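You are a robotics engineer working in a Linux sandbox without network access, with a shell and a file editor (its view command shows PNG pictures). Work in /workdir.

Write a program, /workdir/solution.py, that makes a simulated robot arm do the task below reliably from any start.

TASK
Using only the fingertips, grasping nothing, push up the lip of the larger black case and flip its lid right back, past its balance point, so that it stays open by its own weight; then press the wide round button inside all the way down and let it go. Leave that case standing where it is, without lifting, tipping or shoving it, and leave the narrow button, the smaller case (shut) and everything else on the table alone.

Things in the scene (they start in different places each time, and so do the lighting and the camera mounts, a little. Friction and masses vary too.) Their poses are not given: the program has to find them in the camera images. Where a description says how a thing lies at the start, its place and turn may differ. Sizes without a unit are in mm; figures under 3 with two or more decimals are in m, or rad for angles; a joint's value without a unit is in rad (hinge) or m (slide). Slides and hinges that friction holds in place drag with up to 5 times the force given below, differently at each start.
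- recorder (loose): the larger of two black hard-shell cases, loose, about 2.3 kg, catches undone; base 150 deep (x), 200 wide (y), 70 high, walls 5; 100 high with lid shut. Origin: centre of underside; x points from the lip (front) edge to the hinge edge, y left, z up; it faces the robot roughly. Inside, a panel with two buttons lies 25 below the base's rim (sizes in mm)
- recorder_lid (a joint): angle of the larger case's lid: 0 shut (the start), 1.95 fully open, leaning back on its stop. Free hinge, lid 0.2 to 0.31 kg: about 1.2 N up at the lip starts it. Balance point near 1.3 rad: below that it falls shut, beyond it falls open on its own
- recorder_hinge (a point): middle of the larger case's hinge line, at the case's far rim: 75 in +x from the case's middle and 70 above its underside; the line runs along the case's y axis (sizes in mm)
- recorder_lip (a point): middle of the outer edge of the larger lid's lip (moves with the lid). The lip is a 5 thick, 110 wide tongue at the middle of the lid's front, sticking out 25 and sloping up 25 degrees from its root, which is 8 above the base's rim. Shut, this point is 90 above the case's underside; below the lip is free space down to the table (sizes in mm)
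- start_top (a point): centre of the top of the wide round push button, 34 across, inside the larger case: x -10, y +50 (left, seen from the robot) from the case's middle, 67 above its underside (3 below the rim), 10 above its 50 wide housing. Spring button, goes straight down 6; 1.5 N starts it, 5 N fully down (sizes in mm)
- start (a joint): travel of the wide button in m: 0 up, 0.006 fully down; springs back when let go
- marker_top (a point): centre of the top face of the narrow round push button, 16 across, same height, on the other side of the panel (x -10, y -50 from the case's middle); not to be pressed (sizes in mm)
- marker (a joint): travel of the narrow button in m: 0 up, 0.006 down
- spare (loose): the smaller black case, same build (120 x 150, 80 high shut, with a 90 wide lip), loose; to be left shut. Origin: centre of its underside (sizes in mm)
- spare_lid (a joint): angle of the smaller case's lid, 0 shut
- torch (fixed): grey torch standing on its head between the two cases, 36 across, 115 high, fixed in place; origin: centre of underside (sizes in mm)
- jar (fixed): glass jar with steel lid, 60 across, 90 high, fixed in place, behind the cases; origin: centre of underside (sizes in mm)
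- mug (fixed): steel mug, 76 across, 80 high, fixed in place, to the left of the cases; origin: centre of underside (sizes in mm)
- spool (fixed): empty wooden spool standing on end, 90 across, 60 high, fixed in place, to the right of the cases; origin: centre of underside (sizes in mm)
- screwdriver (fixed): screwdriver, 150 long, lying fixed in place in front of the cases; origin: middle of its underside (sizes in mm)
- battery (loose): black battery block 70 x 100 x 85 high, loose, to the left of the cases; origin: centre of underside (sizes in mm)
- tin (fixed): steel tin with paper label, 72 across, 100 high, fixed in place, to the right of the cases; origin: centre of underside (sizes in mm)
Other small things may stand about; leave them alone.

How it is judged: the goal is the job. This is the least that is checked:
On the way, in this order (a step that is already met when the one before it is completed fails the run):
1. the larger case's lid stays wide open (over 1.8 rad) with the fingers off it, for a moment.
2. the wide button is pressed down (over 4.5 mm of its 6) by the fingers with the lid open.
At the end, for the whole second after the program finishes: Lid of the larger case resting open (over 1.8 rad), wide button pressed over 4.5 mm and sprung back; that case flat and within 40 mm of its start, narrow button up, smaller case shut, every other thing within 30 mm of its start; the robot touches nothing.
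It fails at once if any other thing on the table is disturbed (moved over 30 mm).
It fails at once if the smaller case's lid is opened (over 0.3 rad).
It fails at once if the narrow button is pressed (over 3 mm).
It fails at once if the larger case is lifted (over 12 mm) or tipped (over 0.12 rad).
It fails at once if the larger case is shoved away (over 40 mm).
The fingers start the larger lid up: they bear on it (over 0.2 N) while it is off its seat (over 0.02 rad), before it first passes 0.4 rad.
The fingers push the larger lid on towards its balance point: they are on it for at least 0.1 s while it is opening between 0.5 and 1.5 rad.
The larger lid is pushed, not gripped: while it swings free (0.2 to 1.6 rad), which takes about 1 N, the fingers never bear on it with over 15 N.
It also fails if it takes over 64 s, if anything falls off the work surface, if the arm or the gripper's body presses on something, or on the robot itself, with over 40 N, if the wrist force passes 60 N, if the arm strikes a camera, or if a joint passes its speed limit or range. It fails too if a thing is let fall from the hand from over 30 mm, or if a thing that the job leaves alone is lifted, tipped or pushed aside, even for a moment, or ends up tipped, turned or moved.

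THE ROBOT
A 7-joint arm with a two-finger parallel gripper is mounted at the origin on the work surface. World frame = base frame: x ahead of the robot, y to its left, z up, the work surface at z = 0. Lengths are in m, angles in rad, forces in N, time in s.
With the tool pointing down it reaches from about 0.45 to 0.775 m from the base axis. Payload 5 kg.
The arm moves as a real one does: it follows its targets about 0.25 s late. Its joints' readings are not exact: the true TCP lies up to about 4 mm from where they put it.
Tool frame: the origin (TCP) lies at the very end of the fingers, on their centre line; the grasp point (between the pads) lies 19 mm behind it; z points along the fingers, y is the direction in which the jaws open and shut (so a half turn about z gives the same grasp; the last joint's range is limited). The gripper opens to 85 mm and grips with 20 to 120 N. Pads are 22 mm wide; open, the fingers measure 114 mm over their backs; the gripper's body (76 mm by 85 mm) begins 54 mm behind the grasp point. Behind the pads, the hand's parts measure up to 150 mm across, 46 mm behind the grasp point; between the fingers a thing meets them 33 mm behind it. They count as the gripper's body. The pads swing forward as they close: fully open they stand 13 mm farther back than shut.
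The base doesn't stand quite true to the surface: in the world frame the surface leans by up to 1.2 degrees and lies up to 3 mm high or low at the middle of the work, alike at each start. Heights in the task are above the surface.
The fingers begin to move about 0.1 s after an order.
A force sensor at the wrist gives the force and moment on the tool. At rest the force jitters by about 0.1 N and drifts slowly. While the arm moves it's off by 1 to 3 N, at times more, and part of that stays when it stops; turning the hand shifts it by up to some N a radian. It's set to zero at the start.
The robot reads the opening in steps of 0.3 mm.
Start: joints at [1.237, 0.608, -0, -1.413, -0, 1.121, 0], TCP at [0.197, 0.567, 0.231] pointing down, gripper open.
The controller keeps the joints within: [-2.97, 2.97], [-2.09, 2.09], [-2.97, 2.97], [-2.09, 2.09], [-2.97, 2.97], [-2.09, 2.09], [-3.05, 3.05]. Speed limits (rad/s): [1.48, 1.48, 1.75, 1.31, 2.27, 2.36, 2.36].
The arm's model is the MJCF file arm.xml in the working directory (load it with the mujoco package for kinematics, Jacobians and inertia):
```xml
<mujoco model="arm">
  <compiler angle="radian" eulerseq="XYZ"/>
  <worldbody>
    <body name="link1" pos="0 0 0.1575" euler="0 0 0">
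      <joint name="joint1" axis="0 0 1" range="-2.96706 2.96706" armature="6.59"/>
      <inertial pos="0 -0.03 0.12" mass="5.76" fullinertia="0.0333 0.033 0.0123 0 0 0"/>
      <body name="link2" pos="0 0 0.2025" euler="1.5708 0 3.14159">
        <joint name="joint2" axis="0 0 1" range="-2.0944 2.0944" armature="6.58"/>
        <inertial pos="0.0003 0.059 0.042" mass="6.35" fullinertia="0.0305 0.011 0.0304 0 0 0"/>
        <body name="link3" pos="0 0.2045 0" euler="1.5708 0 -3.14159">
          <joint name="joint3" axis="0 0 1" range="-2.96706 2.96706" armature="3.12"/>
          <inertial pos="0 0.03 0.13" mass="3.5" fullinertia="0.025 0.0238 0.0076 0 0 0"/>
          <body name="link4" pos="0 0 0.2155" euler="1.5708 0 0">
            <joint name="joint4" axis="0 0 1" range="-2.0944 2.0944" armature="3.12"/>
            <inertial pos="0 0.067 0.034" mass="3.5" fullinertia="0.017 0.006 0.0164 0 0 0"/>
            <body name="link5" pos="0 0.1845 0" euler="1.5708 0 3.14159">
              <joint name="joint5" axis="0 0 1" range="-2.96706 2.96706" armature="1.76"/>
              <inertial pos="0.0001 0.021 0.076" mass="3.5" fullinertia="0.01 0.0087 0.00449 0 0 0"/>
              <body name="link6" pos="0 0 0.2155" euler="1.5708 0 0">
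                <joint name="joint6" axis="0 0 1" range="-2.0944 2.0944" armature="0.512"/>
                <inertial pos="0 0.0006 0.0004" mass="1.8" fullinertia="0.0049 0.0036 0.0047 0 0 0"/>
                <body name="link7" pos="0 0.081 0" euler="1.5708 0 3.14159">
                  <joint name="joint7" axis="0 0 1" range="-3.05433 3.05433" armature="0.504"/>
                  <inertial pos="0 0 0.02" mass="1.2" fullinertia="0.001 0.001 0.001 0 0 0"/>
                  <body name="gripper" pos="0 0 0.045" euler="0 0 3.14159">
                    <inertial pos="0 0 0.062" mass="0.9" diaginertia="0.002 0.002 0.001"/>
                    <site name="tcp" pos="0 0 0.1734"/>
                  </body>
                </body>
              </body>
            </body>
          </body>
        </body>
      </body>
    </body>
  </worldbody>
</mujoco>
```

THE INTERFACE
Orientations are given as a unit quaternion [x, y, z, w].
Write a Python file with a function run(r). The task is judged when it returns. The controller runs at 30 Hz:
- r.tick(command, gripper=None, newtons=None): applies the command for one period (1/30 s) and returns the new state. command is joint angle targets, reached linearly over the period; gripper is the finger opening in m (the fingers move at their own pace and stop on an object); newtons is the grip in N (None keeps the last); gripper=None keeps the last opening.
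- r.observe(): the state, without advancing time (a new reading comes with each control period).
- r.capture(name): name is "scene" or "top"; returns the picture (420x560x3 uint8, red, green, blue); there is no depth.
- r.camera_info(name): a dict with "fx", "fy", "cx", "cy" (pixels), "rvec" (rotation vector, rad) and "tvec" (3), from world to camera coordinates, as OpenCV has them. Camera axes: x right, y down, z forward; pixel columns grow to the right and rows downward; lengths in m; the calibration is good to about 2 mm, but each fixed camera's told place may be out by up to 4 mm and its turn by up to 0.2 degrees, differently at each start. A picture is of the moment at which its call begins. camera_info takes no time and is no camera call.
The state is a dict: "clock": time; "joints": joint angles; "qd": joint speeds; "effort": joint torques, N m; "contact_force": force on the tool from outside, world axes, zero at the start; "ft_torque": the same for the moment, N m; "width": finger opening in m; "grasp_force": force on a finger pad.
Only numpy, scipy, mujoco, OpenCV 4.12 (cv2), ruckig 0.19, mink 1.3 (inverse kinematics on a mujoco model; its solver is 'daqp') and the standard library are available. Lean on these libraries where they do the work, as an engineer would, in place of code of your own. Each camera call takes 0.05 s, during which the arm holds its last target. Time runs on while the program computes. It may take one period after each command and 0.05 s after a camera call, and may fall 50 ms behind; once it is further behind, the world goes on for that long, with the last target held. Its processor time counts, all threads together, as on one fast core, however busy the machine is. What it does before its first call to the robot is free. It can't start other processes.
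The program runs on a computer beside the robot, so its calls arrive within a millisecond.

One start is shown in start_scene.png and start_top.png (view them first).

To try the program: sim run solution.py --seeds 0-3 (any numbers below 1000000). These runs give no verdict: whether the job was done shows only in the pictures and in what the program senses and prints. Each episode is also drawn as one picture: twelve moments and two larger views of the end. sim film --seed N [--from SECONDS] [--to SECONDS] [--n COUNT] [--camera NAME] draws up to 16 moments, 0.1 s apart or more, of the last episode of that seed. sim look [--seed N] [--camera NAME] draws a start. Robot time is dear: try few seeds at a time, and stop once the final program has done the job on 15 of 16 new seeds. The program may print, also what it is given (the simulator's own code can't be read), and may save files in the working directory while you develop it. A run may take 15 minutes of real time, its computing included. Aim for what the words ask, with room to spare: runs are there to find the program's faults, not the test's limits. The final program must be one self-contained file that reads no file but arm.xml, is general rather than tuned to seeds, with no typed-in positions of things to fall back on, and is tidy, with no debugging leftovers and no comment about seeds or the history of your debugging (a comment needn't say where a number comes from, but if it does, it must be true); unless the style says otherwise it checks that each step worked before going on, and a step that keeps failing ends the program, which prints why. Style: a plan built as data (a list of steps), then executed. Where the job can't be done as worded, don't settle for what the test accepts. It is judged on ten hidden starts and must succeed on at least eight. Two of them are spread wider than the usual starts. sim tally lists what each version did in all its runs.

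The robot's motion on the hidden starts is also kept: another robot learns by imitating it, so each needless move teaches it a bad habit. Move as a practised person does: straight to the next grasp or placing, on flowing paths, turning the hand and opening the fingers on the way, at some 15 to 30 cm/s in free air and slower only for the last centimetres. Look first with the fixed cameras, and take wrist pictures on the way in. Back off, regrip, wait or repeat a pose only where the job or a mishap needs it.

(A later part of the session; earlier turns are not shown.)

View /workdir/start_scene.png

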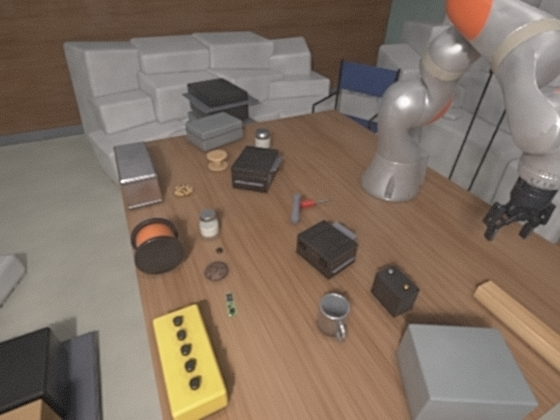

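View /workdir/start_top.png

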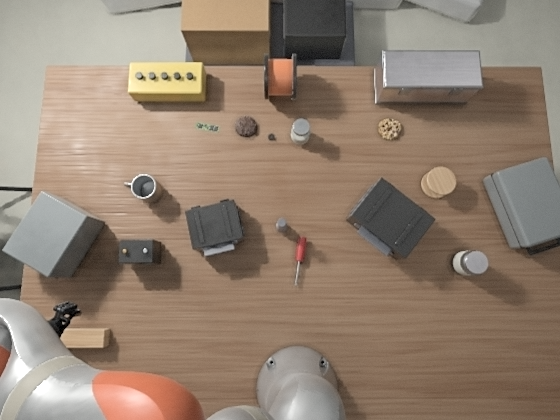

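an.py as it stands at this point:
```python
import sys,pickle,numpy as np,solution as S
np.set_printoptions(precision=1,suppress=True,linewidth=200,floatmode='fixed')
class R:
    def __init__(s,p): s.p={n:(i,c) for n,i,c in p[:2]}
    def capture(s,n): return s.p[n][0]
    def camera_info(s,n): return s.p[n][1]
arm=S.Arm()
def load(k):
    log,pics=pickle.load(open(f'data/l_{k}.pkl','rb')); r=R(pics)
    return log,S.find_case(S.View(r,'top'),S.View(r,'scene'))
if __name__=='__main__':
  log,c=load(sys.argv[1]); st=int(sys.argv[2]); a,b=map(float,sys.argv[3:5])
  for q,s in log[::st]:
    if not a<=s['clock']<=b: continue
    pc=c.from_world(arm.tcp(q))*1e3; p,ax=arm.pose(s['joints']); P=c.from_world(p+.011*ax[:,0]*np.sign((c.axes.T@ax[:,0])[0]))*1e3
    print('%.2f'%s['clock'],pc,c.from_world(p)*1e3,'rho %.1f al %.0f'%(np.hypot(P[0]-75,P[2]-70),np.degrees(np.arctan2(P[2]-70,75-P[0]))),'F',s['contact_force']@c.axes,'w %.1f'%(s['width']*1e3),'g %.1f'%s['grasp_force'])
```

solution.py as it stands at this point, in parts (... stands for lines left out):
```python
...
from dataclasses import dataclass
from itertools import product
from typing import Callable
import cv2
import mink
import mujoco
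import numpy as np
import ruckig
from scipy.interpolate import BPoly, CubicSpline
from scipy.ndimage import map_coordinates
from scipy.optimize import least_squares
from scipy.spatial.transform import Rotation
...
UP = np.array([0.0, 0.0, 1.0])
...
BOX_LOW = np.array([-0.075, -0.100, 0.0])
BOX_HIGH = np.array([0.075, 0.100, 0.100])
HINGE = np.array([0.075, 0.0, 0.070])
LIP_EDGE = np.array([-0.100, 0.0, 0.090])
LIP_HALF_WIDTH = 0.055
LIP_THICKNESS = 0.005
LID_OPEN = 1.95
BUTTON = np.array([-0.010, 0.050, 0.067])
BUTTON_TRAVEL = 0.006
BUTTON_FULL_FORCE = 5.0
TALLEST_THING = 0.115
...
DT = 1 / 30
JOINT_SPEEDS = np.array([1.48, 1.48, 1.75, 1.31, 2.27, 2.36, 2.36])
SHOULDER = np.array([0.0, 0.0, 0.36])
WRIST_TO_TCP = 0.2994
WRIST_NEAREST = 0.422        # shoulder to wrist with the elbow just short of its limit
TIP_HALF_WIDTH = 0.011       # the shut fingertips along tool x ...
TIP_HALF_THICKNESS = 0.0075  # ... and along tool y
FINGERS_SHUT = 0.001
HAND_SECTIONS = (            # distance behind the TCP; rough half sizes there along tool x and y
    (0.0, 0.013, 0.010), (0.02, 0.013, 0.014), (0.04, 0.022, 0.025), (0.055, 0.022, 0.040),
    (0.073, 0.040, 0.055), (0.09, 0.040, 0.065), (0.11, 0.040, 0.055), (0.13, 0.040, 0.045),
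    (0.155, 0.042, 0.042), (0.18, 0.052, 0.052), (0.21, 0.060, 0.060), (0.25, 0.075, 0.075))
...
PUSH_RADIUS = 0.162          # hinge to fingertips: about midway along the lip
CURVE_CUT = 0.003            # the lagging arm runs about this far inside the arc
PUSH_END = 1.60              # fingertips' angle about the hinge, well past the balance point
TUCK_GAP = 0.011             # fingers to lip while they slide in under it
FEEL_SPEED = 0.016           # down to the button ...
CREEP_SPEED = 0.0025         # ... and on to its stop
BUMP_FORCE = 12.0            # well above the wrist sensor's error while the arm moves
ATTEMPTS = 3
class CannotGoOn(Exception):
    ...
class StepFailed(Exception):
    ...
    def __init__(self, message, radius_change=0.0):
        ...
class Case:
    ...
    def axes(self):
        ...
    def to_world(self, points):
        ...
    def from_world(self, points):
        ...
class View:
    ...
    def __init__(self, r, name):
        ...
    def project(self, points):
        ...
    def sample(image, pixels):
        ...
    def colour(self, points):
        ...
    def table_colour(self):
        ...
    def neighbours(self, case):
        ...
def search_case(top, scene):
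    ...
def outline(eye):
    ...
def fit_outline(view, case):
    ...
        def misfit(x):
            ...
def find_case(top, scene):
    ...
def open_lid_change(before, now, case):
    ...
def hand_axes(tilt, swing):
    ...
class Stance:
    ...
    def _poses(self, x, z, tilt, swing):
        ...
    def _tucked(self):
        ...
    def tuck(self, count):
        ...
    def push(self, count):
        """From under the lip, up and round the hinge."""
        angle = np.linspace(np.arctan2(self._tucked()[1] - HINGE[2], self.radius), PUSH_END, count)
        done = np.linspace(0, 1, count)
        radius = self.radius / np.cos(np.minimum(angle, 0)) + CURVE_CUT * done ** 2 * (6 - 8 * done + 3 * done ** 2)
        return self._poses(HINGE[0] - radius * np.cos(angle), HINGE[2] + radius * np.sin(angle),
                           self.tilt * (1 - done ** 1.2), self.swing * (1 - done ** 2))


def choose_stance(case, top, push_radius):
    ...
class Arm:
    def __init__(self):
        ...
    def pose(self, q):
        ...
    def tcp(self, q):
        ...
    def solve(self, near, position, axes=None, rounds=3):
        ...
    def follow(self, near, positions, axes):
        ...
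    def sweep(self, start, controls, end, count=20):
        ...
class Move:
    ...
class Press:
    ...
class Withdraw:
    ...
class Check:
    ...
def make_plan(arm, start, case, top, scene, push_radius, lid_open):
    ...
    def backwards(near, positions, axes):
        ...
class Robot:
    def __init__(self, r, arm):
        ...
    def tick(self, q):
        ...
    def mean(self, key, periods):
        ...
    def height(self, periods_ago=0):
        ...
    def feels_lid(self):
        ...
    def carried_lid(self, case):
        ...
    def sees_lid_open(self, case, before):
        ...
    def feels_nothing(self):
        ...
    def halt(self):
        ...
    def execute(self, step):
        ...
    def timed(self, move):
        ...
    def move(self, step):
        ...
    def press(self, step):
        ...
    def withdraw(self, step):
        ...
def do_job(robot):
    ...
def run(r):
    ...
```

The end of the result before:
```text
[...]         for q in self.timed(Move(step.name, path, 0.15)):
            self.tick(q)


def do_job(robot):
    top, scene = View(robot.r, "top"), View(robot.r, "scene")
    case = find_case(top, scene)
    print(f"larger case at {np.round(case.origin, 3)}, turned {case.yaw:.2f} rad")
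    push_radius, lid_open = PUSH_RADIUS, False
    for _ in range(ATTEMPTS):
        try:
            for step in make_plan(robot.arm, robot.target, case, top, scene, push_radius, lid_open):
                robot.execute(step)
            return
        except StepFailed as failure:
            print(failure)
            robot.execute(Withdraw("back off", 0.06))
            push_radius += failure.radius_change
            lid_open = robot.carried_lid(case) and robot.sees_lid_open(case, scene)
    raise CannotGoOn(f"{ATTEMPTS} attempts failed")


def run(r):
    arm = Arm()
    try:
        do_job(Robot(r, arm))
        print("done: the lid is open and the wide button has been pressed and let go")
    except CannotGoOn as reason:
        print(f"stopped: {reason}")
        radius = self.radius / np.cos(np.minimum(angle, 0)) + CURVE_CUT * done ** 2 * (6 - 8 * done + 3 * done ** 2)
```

```bash
cd /workdir; python - <<'E'
s=open('solution.py').read()
s=s.replace("CURVE_CUT * done ** 2 * (6 - 8 * done + 3 * done ** 2)","np.interp(done, (0.1, 0.6), (0, CURVE_CUT))")
open('solution.py','w').write(s)
E
sed -i 's/    def shows_case.*/    def neighbours(s,c): return np.zeros((4,4),np.uint8)\n    def project(s,p): return p[...,:2]*0/' off4.py; python off4.py | tail -4; sim run solution.py --seeds 500-507
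```

```text
v a oe0 oe clr rhomin rhomax low T lim rmin q3
[[  0.432   2.755   0.023   0.067   4.801 161.606 164.369   0.188   6.167   0.676   0.299   0.011]
 [  0.586   5.803   0.077   0.188  10.799 161.918 164.638   0.208   8.317   0.993   0.428   0.029]
 [  0.652  15.234   0.61    1.442  10.863 162.077 165.122   0.228  10.233   0.996   0.6     0.095]]
seed 500: ran (13.49 s, 0.17 s of it while the program computed)
  peaks (forces smoothed over 0.04 s; joint_speed as a share of its limit): {'wrist_N': 10.92, 'joint_speed': 0.59}
  printed:
    larger case at [ 0.554 -0.25  -0.002], turned -0.11 rad
    button pressed 6.2 mm, to its stop at 8.2 N
    done: the lid is open and the wide button has been pressed and let go
seed 501: ran (11.17 s, 0.19 s of it while the program computed)
  peaks (forces smoothed over 0.04 s; joint_speed as a share of its limit): {'wrist_N': 11.2, 'joint_speed': 0.55}
  printed:
    larger case at [ 0.49   0.242 -0.001], turned 0.13 rad
    button pressed 6.4 mm, to its stop at 8.3 N
    done: the lid is open and the wide button has been pressed and let go
seed 502: ran (13.36 s, 0.17 s of it while the program computed)
  peaks (forces smoothed over 0.04 s; joint_speed as a share of its limit): {'wrist_N': 11.95, 'joint_speed': 0.6}
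  printed:
    larger case at [ 0.603 -0.18  -0.   ], turned 0.16 rad
    button pressed 6.0 mm, to its stop at 8.7 N
    done: the lid is open and the wide button has been pressed and let go
seed 503: ran (13.14 s, 0.16 s of it while the program computed)
  peaks (forces smoothed over 0.04 s; joint_speed as a share of its limit): {'wrist_N': 11.93, 'joint_speed': 0.59}
  printed:
    larger case at [ 0.578 -0.157 -0.001], turned -0.02 rad
    button pressed 6.0 mm, to its stop at 8.7 N
    done: the lid is open and the wide button has been pressed and let go
seed 504: ran (13.15 s, 0.2 s of it while the program computed)
  peaks (forces smoothed over 0.04 s; joint_speed as a share of its limit): {'wrist_N': 12.92, 'joint_speed': 0.59}
  printed:
    larger case at [ 0.494 -0.159 -0.001], turned 0.05 rad
    button pressed 6.1 mm, to its stop at 8.7 N
    done: the lid is open and the wide button has been pressed and let go
seed 505: ran (13.56 s, 0.17 s of it while the program computed)
  peaks (forces smoothed over 0.04 s; joint_speed as a share of its limit): {'wrist_N': 11.84, 'joint_speed': 0.55}
  printed:
    larger case at [ 0.561 -0.24   0.003], turned 0.58 rad
    button pressed 6.2 mm, to its stop at 8.2 N
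    done: the lid is open and the wide button has been pressed and let go
seed 506: ran (11.26 s, 0.21 s of it while the program computed)
  peaks (forces smoothed over 0.04 s; joint_speed as a share of its limit): {'wrist_N': 10.18, 'joint_speed': 0.54}
  printed:
    larger case at [0.548 0.315 0.   ], turned -0.25 rad
    button pressed 6.2 mm, to its stop at 8.6 N
    done: the lid is open and the wide button has been pressed and let go
seed 507: ran (11.21 s, 0.16 s of it while the program computed)
  peaks (forces smoothed over 0.04 s; joint_speed as a share of its limit): {'wrist_N': 10.92, 'joint_speed': 0.57}
  printed:
    larger case at [0.494 0.193 0.   ], turned -0.06 rad
    button pressed 6.1 mm, to its stop at 7.8 N
    done: the lid is open and the wide button has been pressed and let go
seed 500 drawn, picture: /workdir/pics/film_57_500.png
seed 501 drawn, picture: /workdir/pics/film_57_501.png
seed 502 drawn, picture: /workdir/pics/film_57_502.png
seed 503 drawn, picture: /workdir/pics/film_57_503.png
seed 504 drawn, picture: /workdir/pics/film_57_504.png
seed 505 drawn, picture: /workdir/pics/film_57_505.png
seed 506 drawn, picture: /workdir/pics/film_57_506.png
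seed 507 drawn, picture: /workdir/pics/film_57_507.png
8 run
```

```bash
cd /workdir; sim run solution.py --seeds 508-515 | grep -v drawn; python - <<'E'
import cv2,glob,numpy as np
for name,seeds in(('a',range(500,508)),('b',range(508,516))):
    T=[]
    for s in seeds:
        im=cv2.imread(sorted(glob.glob(f'pics/film_*_{s}.png'))[-1])
        first=cv2.resize(im[0:225,0:300],(600,450),interpolation=cv2.INTER_CUBIC)[90:400,100:500]
        t=np.hstack([first,im[675:,600:][90:400,100:500]]); cv2.putText(t,str(s),(5,20),0,.7,(0,255,255),2); T.append(t)
    cv2.imwrite(f'pics/end_{name}.png',np.vstack([np.hstack(T[i:i+2]) for i in range(0,8,2)]))
E
```

View /workdir/pics/end_a.png

View /workdir/pics/end_b.png

```text
seed 508: ran (18.87 s, 0.43 s of it while the program computed)
  peaks (forces smoothed over 0.04 s; joint_speed as a share of its limit): {'wrist_N': 4.06, 'joint_speed': 0.64}
  printed:
    larger case at [ 0.592 -0.256 -0.   ], turned 0.13 rad
    not so: the lid stays open
    not so: the lid rests on the fingers
    not so: the lid rests on the fingers
    stopped: 3 attempts failed
seed 509: ran (13.53 s, 0.18 s of it while the program computed)
  peaks (forces smoothed over 0.04 s; joint_speed as a share of its limit): {'wrist_N': 12.4, 'joint_speed': 0.58}
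  printed:
    larger case at [ 0.513 -0.284 -0.002], turned 0.18 rad
    button pressed 6.3 mm, to its stop at 9.3 N
    done: the lid is open and the wide button has been pressed and let go
seed 510: ran (11.14 s, 0.19 s of it while the program computed)
  peaks (forces smoothed over 0.04 s; joint_speed as a share of its limit): {'wrist_N': 11.05, 'joint_speed': 0.55}
  printed:
    larger case at [0.481 0.266 0.001], turned 0.34 rad
    button pressed 5.9 mm, to its stop at 7.8 N
    done: the lid is open and the wide button has been pressed and let go
seed 511: ran (11.1 s, 0.15 s of it while the program computed)
  peaks (forces smoothed over 0.04 s; joint_speed as a share of its limit): {'wrist_N': 10.67, 'joint_speed': 0.57}
  printed:
    larger case at [0.479 0.279 0.   ], turned 0.13 rad
    button pressed 6.4 mm, to its stop at 7.1 N
    done: the lid is open and the wide button has been pressed and let go
seed 512: ran (11.07 s, 0.18 s of it while the program computed)
  peaks (forces smoothed over 0.04 s; joint_speed as a share of its limit): {'wrist_N': 11.68, 'joint_speed': 0.58}
  printed:
    larger case at [0.477 0.286 0.   ], turned -0.13 rad
    button pressed 6.2 mm, to its stop at 8.4 N
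    done: the lid is open and the wide button has been pressed and let go
seed 513: ran (13.27 s, 0.28 s of it while the program computed)
  peaks (forces smoothed over 0.04 s; joint_speed as a share of its limit): {'wrist_N': 12.15, 'joint_speed': 0.57}
  printed:
    larger case at [ 0.597 -0.098 -0.   ], turned 0.47 rad
    button pressed 6.4 mm, to its stop at 8.8 N
    done: the lid is open and the wide button has been pressed and let go
seed 514: ran (11.06 s, 0.17 s of it while the program computed)
  peaks (forces smoothed over 0.04 s; joint_speed as a share of its limit): {'wrist_N': 12.09, 'joint_speed': 0.57}
  printed:
    larger case at [ 0.482  0.279 -0.   ], turned 0.19 rad
    button pressed 6.1 mm, to its stop at 9.1 N
    done: the lid is open and the wide button has been pressed and let go
seed 515: ran (18.81 s, 0.47 s of it while the program computed)
  peaks (forces smoothed over 0.04 s; joint_speed as a share of its limit): {'wrist_N': 3.95, 'joint_speed': 0.63}
  printed:
    larger case at [ 0.543 -0.292 -0.001], turned 0.28 rad
    not so: the lid stays open
    not so: the lid rests on the fingers
    not so: the lid rests on the fingers
    stopped: 3 attempts failed
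8 run
```

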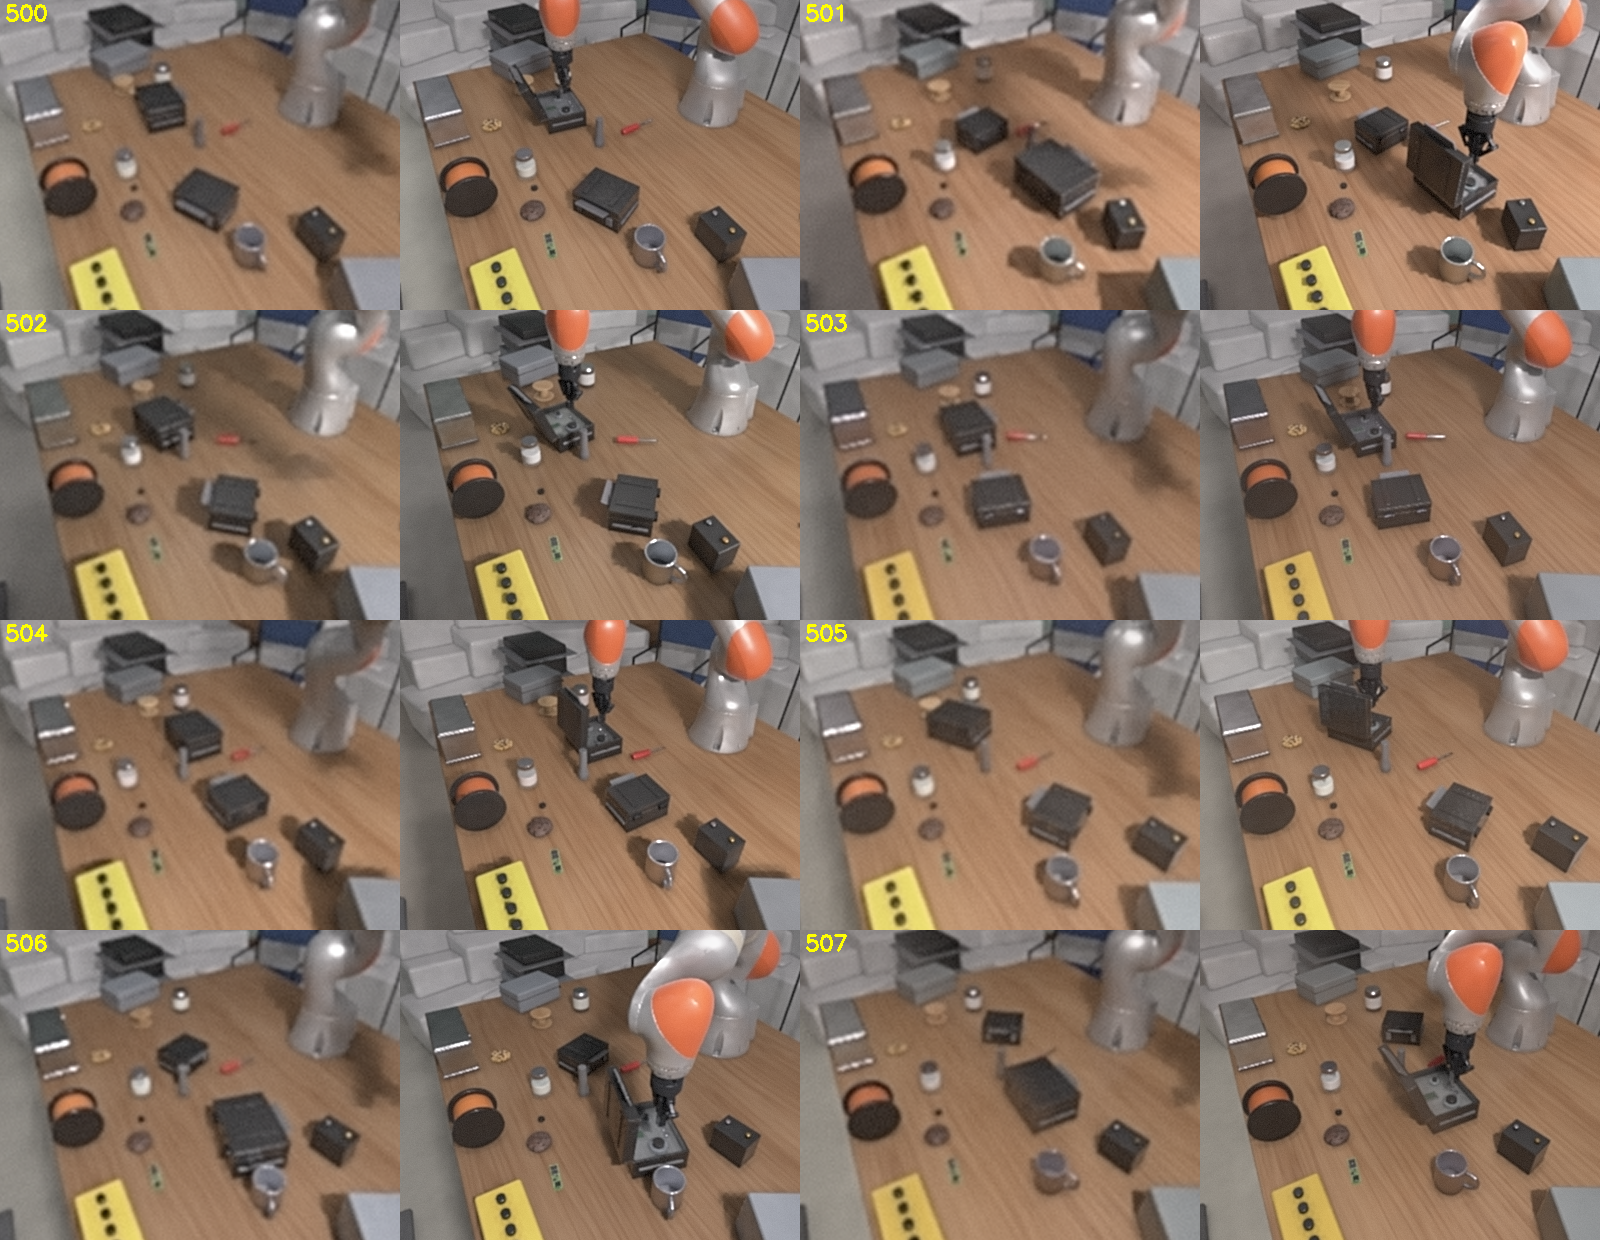

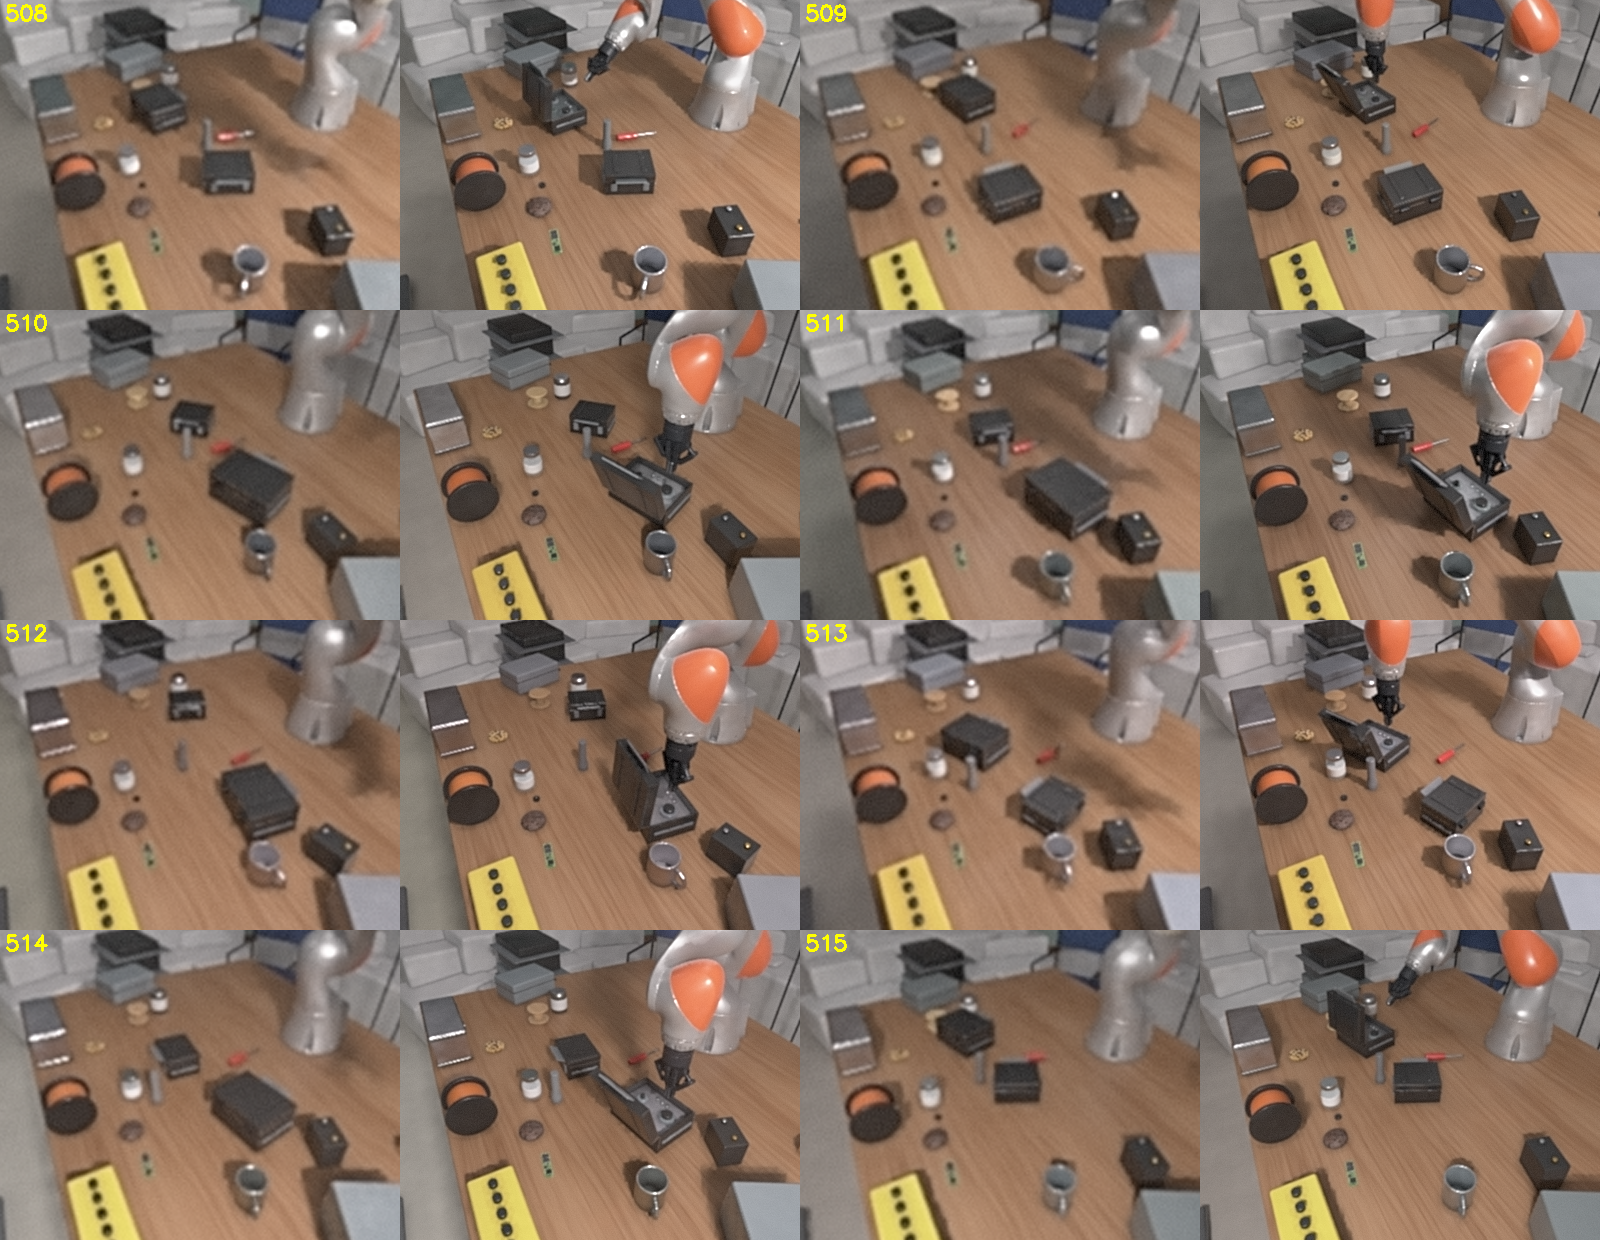

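```bash
cd /workdir; sim film --seed 512 --from 5 --to 11 --n 16 --camera scene
```

View /workdir/pics/film_57_501.png

```text
picture: /workdir/pics/part_0_512.png
```

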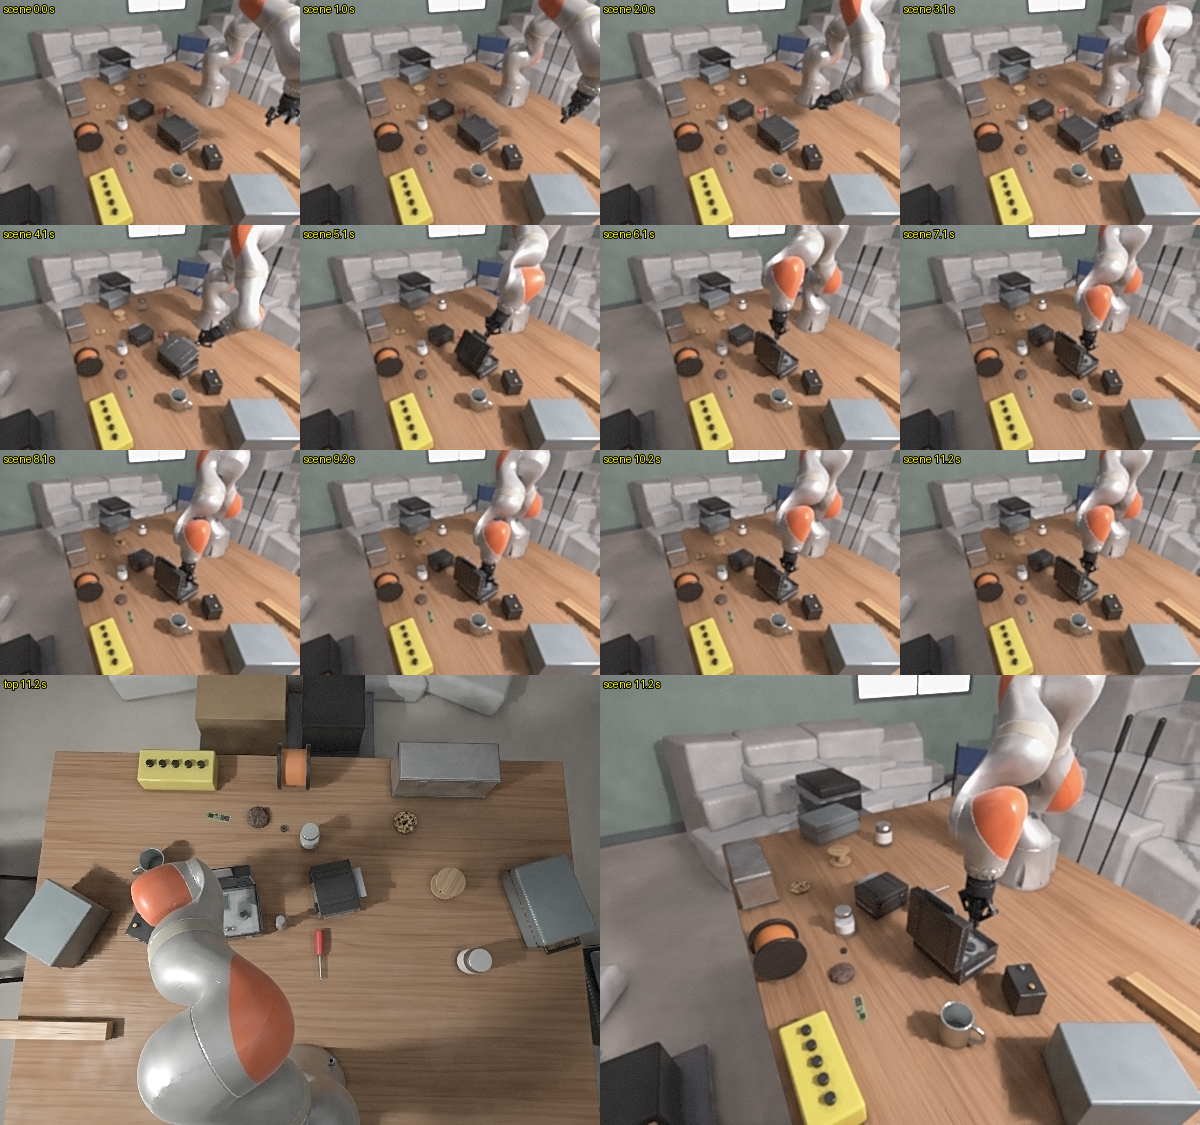

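View /workdir/pics/part_0_512.png

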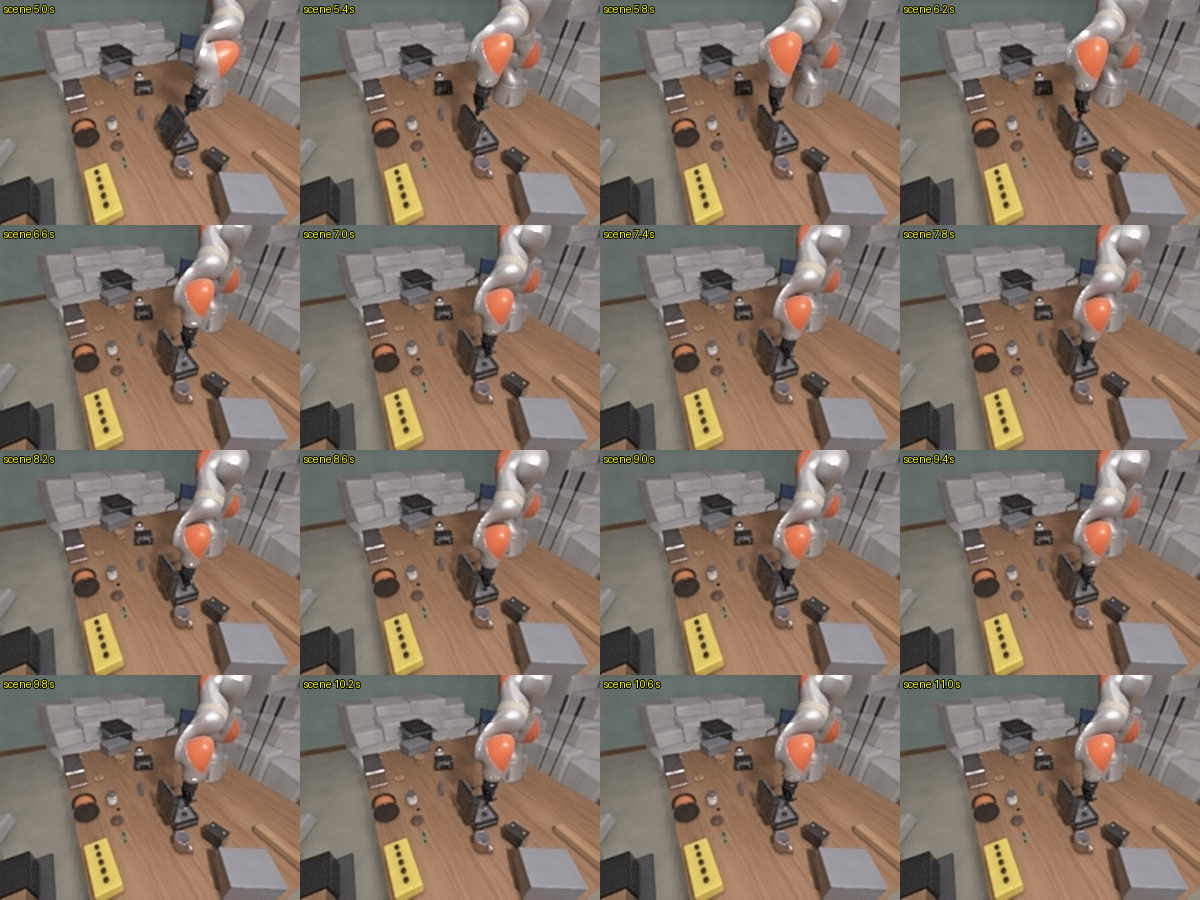

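```bash
cd /workdir; (cat dev.py; echo "S.ATTEMPTS=1") > dev1.py; sim run dev1.py --seeds 505,508,512 | grep -E "seed|log|not so|done"; python - <<'E'
import glob,os,numpy as np
from an import *
np.set_printoptions(precision=2,floatmode='fixed')
for f in sorted(glob.glob('data/l_*.pkl'),key=os.path.getmtime):
    log,c=load(f[7:-4]); P=np.array([c.from_world(arm.tcp(s['joints'])) for _,s in log]); g=np.array([s['grasp_force'] for _,s in log])
    al=np.degrees(np.arctan2(P[:,2]-.07,.075-P[:,0])); k=np.arange(len(al))<=al.argmax()
    print(f,np.array([g[k&(abs(al-a)<2)&(P[:,0]>-.1)].mean() for a in(10,40,60,70,76,80,84,87)]))
E
```

```text
seed 505: ran (13.57 s, 0.19 s of it while the program computed)
    done: the lid is open and the wide button has been pressed and let go
    log 0.54585
seed 508: ran (11.22 s, 0.19 s of it while the program computed)
    not so: the lid stays open
    log 0.56391
seed 512: ran (11.07 s, 0.18 s of it while the program computed)
    done: the lid is open and the wide button has been pressed and let go
    log 0.54552
seed 505 drawn, picture: /workdir/pics/film_68_505.png
seed 508 drawn, picture: /workdir/pics/film_68_508.png
seed 512 drawn, picture: /workdir/pics/film_68_512.png
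data/l_0.55872.pkl [0.54 0.43 0.25 0.15 0.08 0.03 0.00 0.00]
data/l_0.55623.pkl [0.56 0.58 0.27 0.15 0.08 0.03 0.00 0.00]
data/l_0.53996.pkl [0.56 0.66 0.47 0.33 0.21 0.11 0.01 0.00]
data/l_0.54271.pkl [0.52 0.46 0.32 0.24 0.14 0.05 0.00 0.00]
data/l_0.55985.pkl [0.54 0.47 0.36 0.25 0.15 0.07 0.01 0.00]
data/l_0.55711.pkl [0.50 0.44 0.27 0.18 0.11 0.06 0.01 0.00]
data/l_0.54549.pkl [ nan 0.34 0.28 0.14 0.13 0.09 0.03 0.00]
data/l_0.56391.pkl [0.51 0.55 0.57 0.37 0.25 0.20 0.10 0.05]
data/l_0.54552.pkl [0.58 0.52 0.56 0.26 0.18 0.12 0.06 0.03]
data/l_0.54585.pkl [nan nan nan nan nan nan nan nan]
<stdin>:7: RuntimeWarning: Mean of empty slice.
numpy/_core/_methods.py:144: RuntimeWarning: invalid value encountered in scalar divide
  ret = ret.dtype.type(ret / rcount)
```

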